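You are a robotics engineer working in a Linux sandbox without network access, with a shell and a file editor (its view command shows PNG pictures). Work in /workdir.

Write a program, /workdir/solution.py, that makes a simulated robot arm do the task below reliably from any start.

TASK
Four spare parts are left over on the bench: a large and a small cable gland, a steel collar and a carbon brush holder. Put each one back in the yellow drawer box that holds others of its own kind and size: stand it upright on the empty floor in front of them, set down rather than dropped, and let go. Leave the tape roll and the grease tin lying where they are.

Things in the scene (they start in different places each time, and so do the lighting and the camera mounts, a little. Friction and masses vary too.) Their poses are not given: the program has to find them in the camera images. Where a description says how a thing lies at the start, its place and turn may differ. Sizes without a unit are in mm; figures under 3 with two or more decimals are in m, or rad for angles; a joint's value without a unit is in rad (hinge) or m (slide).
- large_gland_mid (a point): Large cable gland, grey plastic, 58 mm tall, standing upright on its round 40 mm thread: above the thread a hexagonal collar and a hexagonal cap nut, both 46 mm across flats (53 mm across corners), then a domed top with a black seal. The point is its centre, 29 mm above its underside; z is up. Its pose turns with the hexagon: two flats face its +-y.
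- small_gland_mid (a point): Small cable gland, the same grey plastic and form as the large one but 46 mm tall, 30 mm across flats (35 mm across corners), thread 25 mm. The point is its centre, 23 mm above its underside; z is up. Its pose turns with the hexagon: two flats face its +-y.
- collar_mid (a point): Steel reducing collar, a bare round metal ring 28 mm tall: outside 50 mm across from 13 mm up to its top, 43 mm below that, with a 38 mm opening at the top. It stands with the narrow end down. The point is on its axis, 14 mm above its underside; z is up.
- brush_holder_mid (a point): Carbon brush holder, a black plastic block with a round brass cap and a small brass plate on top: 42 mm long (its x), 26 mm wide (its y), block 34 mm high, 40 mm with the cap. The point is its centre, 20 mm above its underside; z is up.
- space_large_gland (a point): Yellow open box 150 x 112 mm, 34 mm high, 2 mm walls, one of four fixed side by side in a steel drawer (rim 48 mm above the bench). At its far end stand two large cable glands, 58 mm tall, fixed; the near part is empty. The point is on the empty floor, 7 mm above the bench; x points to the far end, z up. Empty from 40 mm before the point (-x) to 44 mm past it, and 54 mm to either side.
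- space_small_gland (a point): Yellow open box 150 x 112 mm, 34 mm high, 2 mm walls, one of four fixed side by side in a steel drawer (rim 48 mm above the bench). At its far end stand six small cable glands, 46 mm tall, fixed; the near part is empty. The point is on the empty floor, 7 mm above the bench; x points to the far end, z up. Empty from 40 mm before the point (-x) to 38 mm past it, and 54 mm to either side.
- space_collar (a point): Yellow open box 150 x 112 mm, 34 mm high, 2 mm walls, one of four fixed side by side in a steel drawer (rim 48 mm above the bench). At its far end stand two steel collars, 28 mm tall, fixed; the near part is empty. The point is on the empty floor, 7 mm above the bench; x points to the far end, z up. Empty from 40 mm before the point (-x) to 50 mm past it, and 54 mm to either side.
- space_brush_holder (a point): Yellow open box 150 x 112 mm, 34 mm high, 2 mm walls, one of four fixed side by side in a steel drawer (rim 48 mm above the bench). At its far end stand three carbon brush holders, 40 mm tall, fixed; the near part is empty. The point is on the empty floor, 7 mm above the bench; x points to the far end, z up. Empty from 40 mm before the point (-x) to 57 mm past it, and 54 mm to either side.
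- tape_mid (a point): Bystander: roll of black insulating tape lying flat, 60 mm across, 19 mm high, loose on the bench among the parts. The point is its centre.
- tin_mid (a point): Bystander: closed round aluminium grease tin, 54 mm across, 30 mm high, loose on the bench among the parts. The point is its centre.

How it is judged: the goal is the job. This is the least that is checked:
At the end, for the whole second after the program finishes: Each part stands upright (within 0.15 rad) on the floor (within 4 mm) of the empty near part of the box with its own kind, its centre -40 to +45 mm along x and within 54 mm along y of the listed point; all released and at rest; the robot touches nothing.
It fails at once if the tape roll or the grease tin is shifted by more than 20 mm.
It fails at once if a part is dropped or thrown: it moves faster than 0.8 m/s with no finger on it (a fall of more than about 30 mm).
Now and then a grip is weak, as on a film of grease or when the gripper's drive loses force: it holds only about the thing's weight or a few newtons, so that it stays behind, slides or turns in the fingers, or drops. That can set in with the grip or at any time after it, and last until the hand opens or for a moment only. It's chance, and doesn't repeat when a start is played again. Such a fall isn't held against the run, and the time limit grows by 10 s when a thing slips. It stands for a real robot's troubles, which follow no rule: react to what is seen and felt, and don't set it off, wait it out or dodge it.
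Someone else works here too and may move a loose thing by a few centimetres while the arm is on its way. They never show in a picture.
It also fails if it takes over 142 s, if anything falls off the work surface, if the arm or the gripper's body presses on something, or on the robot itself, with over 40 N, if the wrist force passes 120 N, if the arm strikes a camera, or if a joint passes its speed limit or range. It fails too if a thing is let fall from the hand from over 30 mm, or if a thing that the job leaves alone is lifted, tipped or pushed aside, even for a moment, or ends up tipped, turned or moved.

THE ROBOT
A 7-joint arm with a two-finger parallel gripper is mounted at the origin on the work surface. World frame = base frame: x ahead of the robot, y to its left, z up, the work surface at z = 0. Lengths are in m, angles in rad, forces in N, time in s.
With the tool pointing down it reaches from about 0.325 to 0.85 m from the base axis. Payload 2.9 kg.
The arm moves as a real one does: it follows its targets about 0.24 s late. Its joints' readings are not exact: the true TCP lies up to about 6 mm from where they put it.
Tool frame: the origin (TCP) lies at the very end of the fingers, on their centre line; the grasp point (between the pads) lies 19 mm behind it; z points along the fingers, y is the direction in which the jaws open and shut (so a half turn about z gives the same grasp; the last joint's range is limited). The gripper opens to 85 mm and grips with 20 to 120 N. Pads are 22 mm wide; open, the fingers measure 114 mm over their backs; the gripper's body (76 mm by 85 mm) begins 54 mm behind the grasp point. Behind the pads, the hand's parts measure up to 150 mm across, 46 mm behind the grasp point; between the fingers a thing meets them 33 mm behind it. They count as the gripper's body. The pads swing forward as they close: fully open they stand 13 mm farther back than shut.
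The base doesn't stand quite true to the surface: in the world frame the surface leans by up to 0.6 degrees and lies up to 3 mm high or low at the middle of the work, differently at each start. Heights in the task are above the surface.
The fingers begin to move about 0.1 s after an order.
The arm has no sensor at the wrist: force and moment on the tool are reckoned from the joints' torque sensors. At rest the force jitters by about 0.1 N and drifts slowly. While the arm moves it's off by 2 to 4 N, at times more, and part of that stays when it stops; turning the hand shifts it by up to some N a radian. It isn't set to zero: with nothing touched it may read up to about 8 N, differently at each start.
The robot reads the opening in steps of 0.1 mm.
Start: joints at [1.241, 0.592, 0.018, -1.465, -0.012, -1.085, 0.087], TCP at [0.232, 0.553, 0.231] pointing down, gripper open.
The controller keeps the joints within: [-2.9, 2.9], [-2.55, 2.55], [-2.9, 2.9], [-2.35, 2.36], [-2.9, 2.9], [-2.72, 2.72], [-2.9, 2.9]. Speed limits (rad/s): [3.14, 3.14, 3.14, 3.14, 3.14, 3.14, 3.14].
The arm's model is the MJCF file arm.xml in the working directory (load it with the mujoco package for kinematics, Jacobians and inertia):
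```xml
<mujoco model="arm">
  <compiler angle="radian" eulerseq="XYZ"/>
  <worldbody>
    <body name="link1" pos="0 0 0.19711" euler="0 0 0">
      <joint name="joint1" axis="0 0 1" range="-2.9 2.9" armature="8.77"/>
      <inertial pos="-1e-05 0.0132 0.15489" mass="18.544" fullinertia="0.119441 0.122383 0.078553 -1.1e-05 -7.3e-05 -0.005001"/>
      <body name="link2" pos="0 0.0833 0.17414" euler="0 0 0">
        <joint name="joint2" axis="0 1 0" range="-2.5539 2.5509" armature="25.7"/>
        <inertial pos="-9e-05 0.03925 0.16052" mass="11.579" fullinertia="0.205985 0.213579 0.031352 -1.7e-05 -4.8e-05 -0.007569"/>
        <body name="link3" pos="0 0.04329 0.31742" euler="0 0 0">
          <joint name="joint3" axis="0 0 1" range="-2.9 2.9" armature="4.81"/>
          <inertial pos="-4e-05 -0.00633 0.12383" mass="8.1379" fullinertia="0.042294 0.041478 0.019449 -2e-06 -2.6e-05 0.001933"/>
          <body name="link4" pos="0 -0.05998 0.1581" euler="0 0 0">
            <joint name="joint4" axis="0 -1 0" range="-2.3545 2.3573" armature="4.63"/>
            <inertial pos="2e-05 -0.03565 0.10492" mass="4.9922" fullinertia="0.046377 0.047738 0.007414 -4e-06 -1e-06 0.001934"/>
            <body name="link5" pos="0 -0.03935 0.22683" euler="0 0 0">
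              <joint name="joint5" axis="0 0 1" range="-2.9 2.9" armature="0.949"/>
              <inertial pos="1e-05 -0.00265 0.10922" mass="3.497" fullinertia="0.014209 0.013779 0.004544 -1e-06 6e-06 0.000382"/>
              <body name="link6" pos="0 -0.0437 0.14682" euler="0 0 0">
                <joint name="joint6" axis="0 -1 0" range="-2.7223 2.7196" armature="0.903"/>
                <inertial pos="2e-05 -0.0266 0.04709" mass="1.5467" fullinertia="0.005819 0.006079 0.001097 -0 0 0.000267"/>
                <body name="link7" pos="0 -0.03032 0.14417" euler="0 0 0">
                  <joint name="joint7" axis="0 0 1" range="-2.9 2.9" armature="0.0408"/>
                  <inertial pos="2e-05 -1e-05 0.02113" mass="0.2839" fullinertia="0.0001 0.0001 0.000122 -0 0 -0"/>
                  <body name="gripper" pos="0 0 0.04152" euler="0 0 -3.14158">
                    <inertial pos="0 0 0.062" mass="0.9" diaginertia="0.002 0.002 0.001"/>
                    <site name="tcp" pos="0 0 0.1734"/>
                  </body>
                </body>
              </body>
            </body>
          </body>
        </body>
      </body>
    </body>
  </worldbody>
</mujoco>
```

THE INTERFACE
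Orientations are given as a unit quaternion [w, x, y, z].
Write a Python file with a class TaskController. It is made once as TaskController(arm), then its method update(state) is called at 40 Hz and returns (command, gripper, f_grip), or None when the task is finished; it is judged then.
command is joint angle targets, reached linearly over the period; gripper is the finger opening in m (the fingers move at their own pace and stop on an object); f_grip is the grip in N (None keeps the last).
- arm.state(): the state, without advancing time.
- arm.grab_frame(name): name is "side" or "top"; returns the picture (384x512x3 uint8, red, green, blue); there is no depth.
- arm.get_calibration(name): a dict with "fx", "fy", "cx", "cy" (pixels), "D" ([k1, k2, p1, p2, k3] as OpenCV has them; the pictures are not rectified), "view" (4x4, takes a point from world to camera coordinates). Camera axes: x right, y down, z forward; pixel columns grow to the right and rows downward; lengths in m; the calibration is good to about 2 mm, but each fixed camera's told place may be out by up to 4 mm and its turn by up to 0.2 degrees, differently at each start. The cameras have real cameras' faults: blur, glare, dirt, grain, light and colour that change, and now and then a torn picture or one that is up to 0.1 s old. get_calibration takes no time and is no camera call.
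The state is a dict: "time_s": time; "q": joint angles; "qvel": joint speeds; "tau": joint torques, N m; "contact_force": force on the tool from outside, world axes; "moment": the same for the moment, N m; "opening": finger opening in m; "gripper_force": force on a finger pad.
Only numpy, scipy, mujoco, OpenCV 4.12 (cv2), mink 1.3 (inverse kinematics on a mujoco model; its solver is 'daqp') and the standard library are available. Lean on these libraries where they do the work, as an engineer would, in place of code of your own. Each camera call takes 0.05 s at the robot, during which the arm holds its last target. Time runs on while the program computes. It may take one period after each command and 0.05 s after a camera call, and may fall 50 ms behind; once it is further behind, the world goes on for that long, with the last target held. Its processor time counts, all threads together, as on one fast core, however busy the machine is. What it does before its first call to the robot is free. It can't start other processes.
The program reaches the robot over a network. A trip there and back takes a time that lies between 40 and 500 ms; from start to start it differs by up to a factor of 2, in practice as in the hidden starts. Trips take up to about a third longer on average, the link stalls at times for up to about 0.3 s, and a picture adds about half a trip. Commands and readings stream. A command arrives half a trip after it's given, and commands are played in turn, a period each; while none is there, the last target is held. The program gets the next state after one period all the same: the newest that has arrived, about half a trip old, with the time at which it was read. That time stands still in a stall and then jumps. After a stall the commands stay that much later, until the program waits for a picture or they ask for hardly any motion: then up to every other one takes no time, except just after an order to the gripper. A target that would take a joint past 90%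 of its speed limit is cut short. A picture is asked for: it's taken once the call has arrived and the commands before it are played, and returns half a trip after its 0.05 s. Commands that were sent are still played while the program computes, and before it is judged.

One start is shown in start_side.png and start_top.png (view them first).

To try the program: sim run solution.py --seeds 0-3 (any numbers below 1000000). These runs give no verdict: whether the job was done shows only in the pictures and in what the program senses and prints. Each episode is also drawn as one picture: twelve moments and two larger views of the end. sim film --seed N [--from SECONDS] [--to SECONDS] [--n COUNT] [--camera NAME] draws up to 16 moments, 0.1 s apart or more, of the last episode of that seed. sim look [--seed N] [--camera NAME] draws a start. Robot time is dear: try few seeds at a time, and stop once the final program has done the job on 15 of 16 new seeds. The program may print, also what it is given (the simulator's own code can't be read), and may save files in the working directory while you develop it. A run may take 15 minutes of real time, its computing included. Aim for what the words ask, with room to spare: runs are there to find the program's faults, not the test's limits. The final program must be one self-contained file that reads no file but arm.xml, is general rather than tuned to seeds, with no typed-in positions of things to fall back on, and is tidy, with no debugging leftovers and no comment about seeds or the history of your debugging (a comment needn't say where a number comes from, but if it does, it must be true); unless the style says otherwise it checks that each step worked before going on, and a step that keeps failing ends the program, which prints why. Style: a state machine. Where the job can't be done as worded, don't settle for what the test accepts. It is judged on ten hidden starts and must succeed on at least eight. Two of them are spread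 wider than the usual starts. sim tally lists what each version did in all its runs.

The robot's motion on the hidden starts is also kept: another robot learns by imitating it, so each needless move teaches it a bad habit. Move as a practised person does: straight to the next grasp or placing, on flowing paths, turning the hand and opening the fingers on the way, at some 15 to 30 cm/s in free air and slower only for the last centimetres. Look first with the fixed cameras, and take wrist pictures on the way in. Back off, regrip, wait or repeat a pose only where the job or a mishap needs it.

View /workdir/start_side.png

View /workdir/start_top.png

```bash
cd /workdir; ls -la; sim --help; sim run --help; sim look --help; sim film --help; nproc; python3 -c "import matplotlib; print('mpl')"; pip list 2>/dev/null
```

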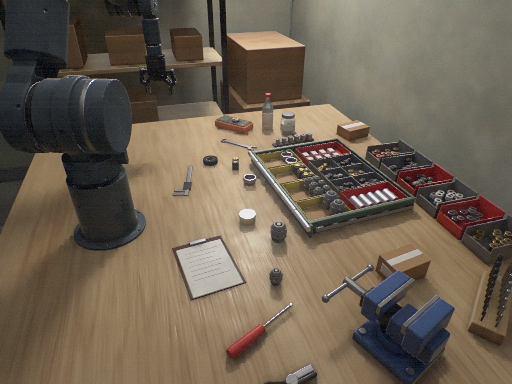

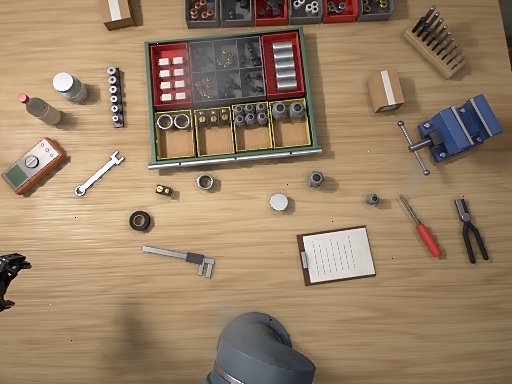

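```text
total 580
drwxr-xr-x  3 agent agent   4096 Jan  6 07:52 .
drwxr-xr-x 23 root  root    4096 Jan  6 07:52 ..
-rw-r--r--  1 agent agent   2439 Jan  1  1970 arm.xml
drwxr-xr-x  2 agent agent   4096 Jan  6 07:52 pics
-rw-r--r--  1 agent agent 331682 Jan  1  1970 start_side.png
-rw-r--r--  1 agent agent 243664 Jan  1  1970 start_top.png
usage: sim [-h] {run,look,film,tally} ...

positional arguments:
  {run,look,film,tally}

options:
  -h, --help            show this help message and exit
usage: sim run [-h] [--seeds SEEDS] [--film] program

positional arguments:
  program

options:
  -h, --help     show this help message and exit
  --seeds SEEDS
  --film
usage: sim look [-h] [--seed SEED] [--camera CAMERA]

options:
  -h, --help       show this help message and exit
  --seed SEED
  --camera CAMERA
usage: sim film [-h] [--seed SEED] [--from START] [--to STOP] [--n N]
                [--camera CAMERA]

options:
  -h, --help       show this help message and exit
  --seed SEED
  --from START
  --to STOP
  --n N
  --camera CAMERA
4
Traceback (most recent call last):
  File "<string>", line 1, in <module>
    import matplotlib; print('mpl')
    ^^^^^^^^^^^^^^^^^
ModuleNotFoundError: No module named 'matplotlib'
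```

```bash
cd /workdir; for s in 0 1 2; do sim look --seed $s; done; sim look --seed 3 --camera top; ls -la pics; python3 -c "import cv2,mujoco,scipy,mink; print(cv2.__version__,mujoco.__version__,scipy.__version__)"; sim tally
```

```text
picture: /workdir/pics/look_1.png
picture: /workdir/pics/look_2.png
picture: /workdir/pics/look_3.png
picture: /workdir/pics/look_4.png
total 1180
drwxr-xr-x 2 agent agent   4096 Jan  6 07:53 .
drwxr-xr-x 3 agent agent   4096 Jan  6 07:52 ..
-rw-r--r-- 1 agent agent 284812 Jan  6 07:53 look_1.png
-rw-r--r-- 1 agent agent 298228 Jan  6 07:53 look_2.png
-rw-r--r-- 1 agent agent 289882 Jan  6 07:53 look_3.png
-rw-r--r-- 1 agent agent 322752 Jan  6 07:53 look_4.png
4.12.0 3.10.0 1.16.1
no runs yet
```

View /workdir/pics/look_1.png

View /workdir/pics/look_4.png

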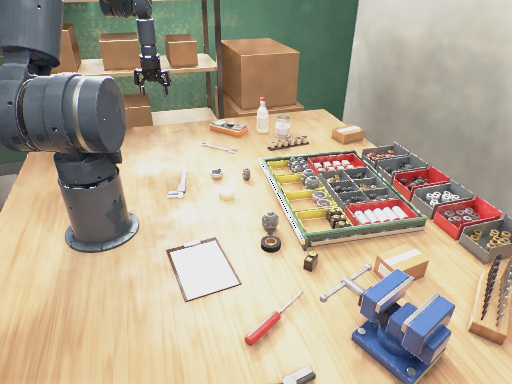

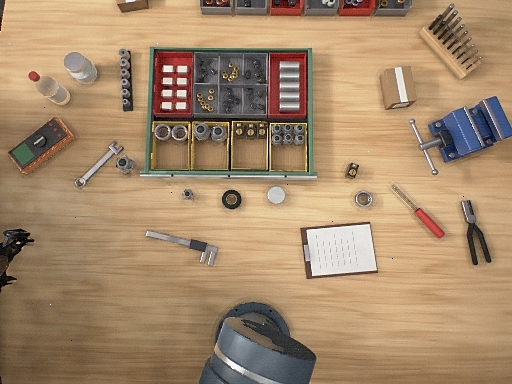

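```bash
cd /workdir; mkdir -p data; cat > cap.py <<'E'
import numpy as np, pickle, os, time
class TaskController:
    def __init__(s, arm):
        s.arm=arm
    def update(s, st):
        d={'state':st,'cal':{c:s.arm.get_calibration(c) for c in('top','side')},'top':[],'side':[],'t':[]}
        for i in range(3):
            for c in('top','side'):
                d[c].append(s.arm.grab_frame(c)); d['t'].append(s.arm.state()['time_s'])
        n=len([f for f in os.listdir('data') if f.startswith('cap')])
        pickle.dump(d,open(f'data/cap{n}.pkl','wb'))
        print(n,d['t'])
        if n==0: print(st,d['cal'])
        return None
E
time sim run cap.py --seeds 0-5; ls data pics
```

```text
seed 0: ran (2.28 s)
  peaks (forces smoothed over 0.04 s; joint_speed as a share of its limit): {'wrist_N': 0.15, 'joint_speed': 0.0}
  printed:
    0 [0.125, 0.2667, 0.4583, 0.6167, 0.775, 0.9333]
    {'time_s': 0.0, 'q': array([ 1.24062438,  0.59202901,  0.01997704, -1.46511571, -0.01050348,
           -1.08489154,  0.08720656]), 'qvel': array([-0.00735155, -0.00158613, -0.00560265,  0.00132171,  0.00013693,
            0.00325403,  0.00034637]), 'tau': array([ 2.82561311e-01, -1.28925018e+02, -7.00969432e+00,  3.95380079e+01,
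           -1.49461569e+00, -8.11636215e-01, -6.33099190e-02]), 'contact_force': array([ 1.76924183,  1.93944287, -3.15536583]), 'moment': array([ 0.2323382 , -0.42511165, -0.13335071]), 'gripper_force': 0.0, 'opening': 0.085392} {'top': {'fx': 388.0, 'fy': 388.0, 'cx': 248.3, 'cy': 175.1, 'D': array([ 0.16, -0.22,  0.  ,  0.  ,  0.  ]), 'view': array([[-0.00587253, -0.99997606, -0.00366062, -0.00386673],
           [-0.98259427,  0.00645007, -0.18565262,  0.49504291],
           [ 0.18567179,  0.00250665, -0.98260862,  1.10511887],
           [ 0.        ,  0.        ,  0.        ,  1.        ]])}, 'side': {'fx': 370.9653333333333, 'fy': 371.09866666666665, 'cx': 257.036, 'cy': 191.57466666666667, 'D': array([ 8.700e-03, -5.664e-02, -3.500e-04,  8.000e-05,  3.764e-02]), 'view': array([[ 0.95339138, -0.30165184,  0.00714531, -0.47596038],
           [-0.15009921, -0.49467562, -0.85601767,  0.11986291],
           [ 0.26175392,  0.81504736, -0.51689717,  1.14704105],
           [ 0.        ,  0.        ,  0.        ,  1.        ]])}}
seed 1: ran (2.33 s)
  peaks (forces smoothed over 0.04 s; joint_speed as a share of its limit): {'wrist_N': 0.69, 'joint_speed': 0.0}
  printed:
    1 [0.125, 0.3, 0.475, 0.6417, 0.8167, 0.9833]
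seed 2: ran (2.72 s)
  peaks (forces smoothed over 0.04 s; joint_speed as a share of its limit): {'wrist_N': 0.66, 'joint_speed': 0.0}
  printed:
    3 [0.175, 0.4083, 0.6417, 0.8833, 1.1, 1.3583]
seed 3: ran (2.62 s)
  peaks (forces smoothed over 0.04 s; joint_speed as a share of its limit): {'wrist_N': 0.69, 'joint_speed': 0.0}
  printed:
    2 [0.1583, 0.375, 0.6, 0.8083, 1.0417, 1.2583]
seed 4: ran (2.49 s)
  peaks (forces smoothed over 0.04 s; joint_speed as a share of its limit): {'wrist_N': 0.66, 'joint_speed': 0.0}
  printed:
    5 [0.1583, 0.3583, 0.55, 0.75, 0.9583, 1.1417]
seed 5: ran (2.29 s)
  peaks (forces smoothed over 0.04 s; joint_speed as a share of its limit): {'wrist_N': 0.14, 'joint_speed': 0.0}
  printed:
    4 [0.125, 0.2917, 0.45, 0.625, 0.8, 0.95]
6 run
data:
cap0.pkl
cap1.pkl
cap2.pkl
cap3.pkl
cap4.pkl
cap5.pkl

pics:
look_1.png
look_2.png
look_3.png
look_4.png

real	0m11.772s
user	0m0.018s
sys	0m0.011s
```

```bash
cd /workdir; cat > v.py <<'E'
import pickle,cv2,numpy as np
for c,box in(('top',(90,90,410,250)),('side',(170,130,400,310))):
    ims=[]
    for n in range(6):
        d=pickle.load(open(f'data/cap{n}.pkl','rb'))
        im=np.median(np.array(d[c]),0).astype(np.uint8)[box[1]:box[3],box[0]:box[2],::-1]
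        ims.append(cv2.resize(im,None,fx=3,fy=3,interpolation=cv2.INTER_CUBIC))
        V=d['cal'][c]['view'];print(c,-V[:3,:3].T@V[:3,3])
    cv2.imwrite(f'pics/{c}.png',np.vstack([np.hstack(ims[i:i+2]) for i in(0,2,4)]))
E
python3 v.py
```

View /workdir/pics/top.png

View /workdir/pics/side.png

```text
top [ 0.28121422 -0.00982985  1.17779119]
top [0.27590785 0.00720056 1.19944872]
top [0.2770074  0.00407826 1.19782015]
top [0.27354276 0.01612669 1.20000172]
top [0.27511341 0.0088248  1.18838482]
top [ 0.27370366 -0.00414388  1.20633314]
side [ 0.17152536 -1.01917385  0.69890793]
side [ 0.17685953 -1.00033796  0.71905503]
side [ 0.1440763  -0.99533735  0.69301845]
side [ 0.16534907 -1.00311878  0.72930717]
side [ 0.15517455 -1.00999339  0.71087492]
side [ 0.19096135 -1.0258894   0.73708212]
```

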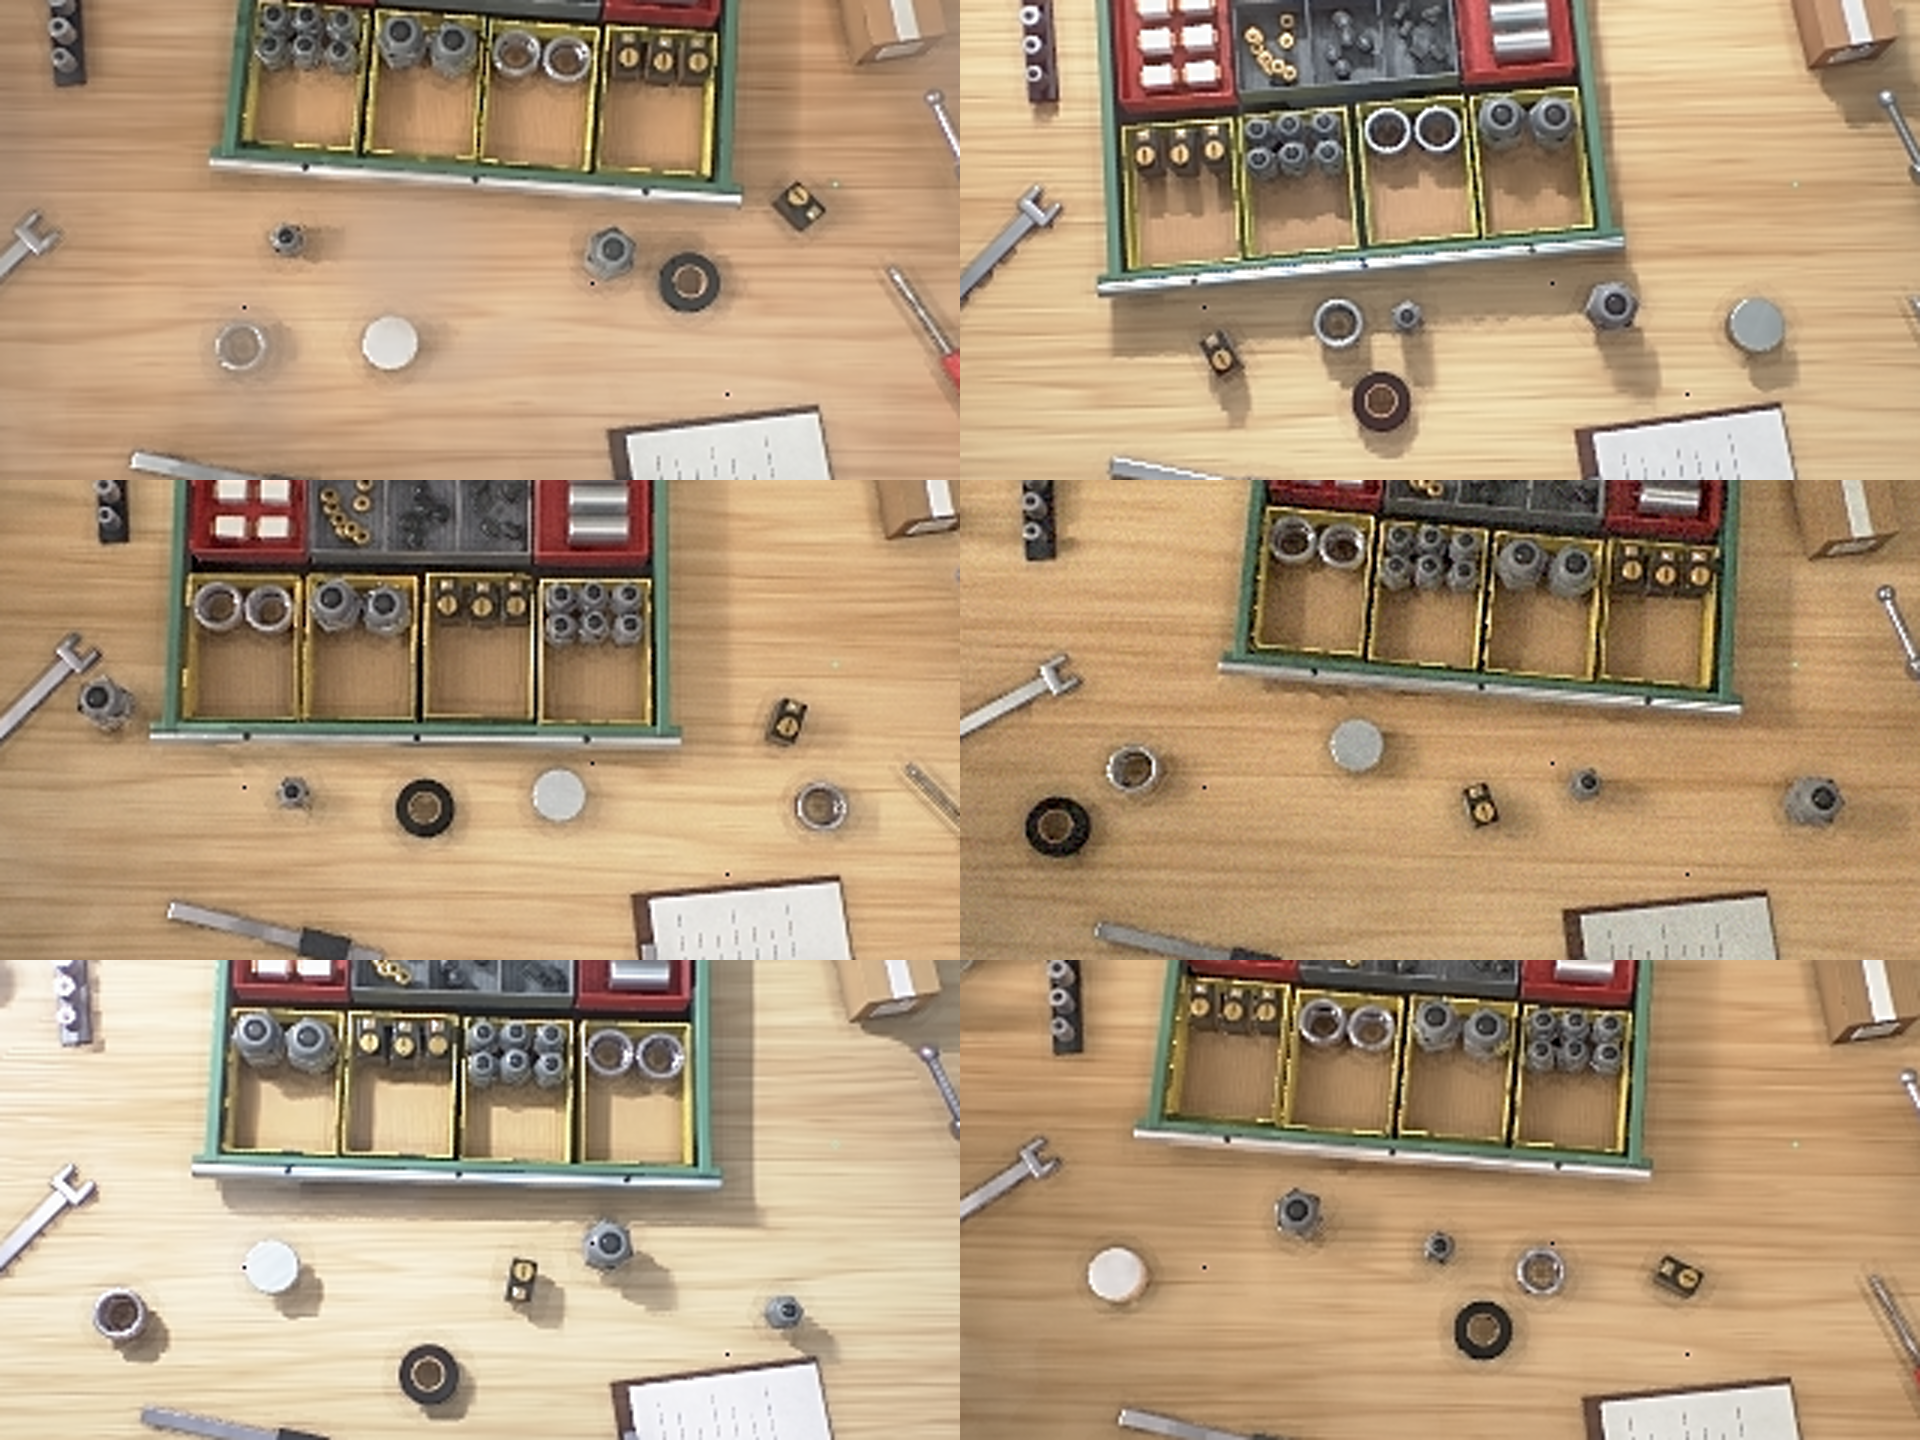

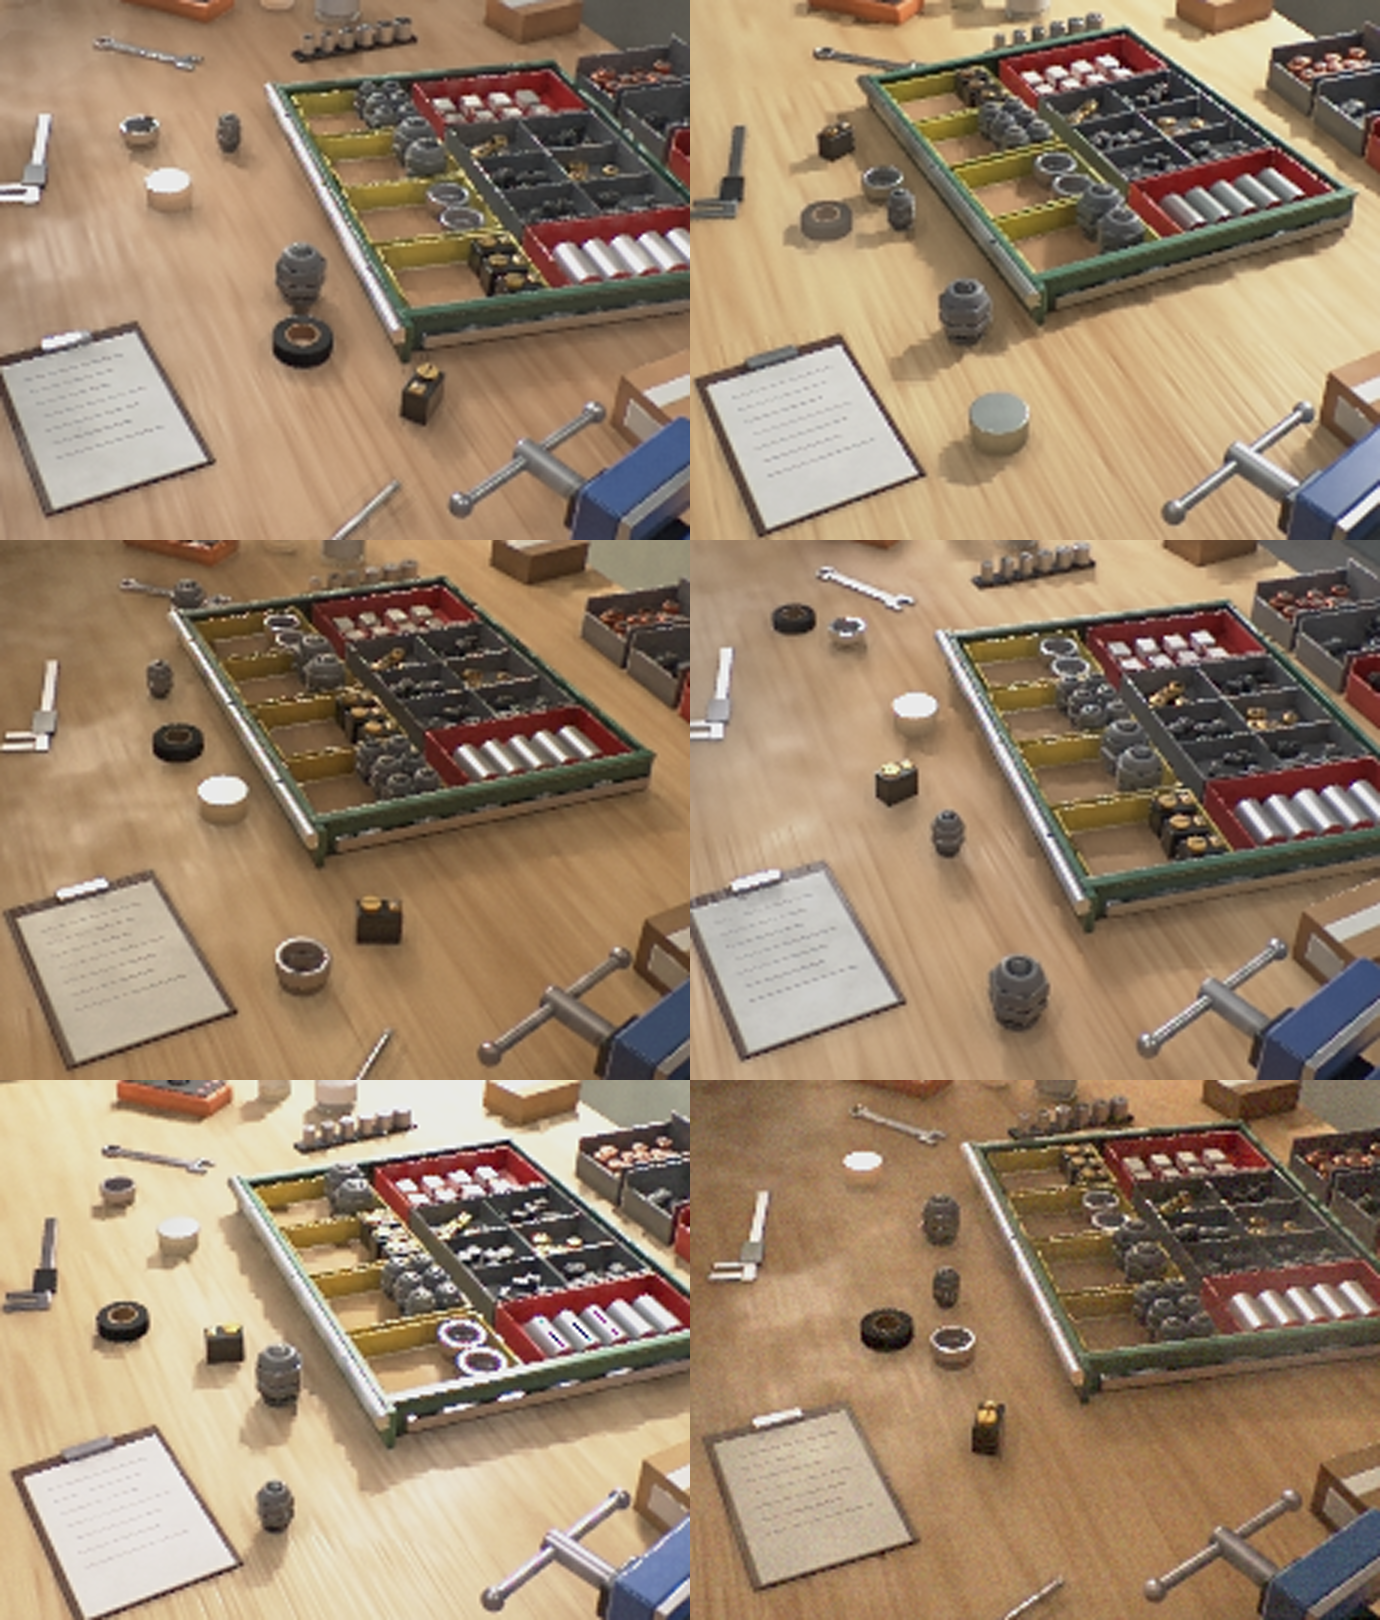

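```bash
cd /workdir; mkdir -p looks; time for s in $(seq 10 57); do f=$(sim look --seed $s --camera top | awk '{print $2}'); mv $f looks/top$s.png; done; cat > v2.py <<'E'
import cv2,numpy as np
ims=[cv2.imread(f'looks/top{s}.png')[20:290,40:460] for s in range(10,34)]
cv2.imwrite('pics/a.png',np.vstack([np.hstack(ims[i:i+4]) for i in range(0,24,4)]))
import pickle
rows=[]
d=pickle.load(open('data/cap0.pkl','rb'));d1=pickle.load(open('data/cap1.pkl','rb'));d2=pickle.load(open('data/cap2.pkl','rb'));d3=pickle.load(open('data/cap3.pkl','rb'))
def cr(d,c,x,y):
    im=np.mean(np.array(d[c]),0).astype(np.uint8)[y-16:y+16,x-16:x+16,::-1]
    return cv2.resize(im,None,fx=9,fy=9,interpolation=cv2.INTER_CUBIC)
r1=[cr(d,'top',293,174),cr(d1,'top',307,192),cr(d,'top',186,170),cr(d,'top',356,158),cr(d1,'top',216,197),cr(d1,'top',163,207)]
r2=[cr(d,'side',270,221),cr(d3,'side',279,280),cr(d3,'side',256,227),cr(d,'side',311,261),cr(d2,'side',270,271),cr(d2,'side',296,256)]
cv2.imwrite('pics/b.png',np.vstack([np.hstack(r1),np.hstack(r2)]))
E
python3 v2.py
```

View /workdir/pics/a.png

View /workdir/pics/b.png

```text

real	2m34.455s
user	0m1.506s
sys	0m0.355s
```

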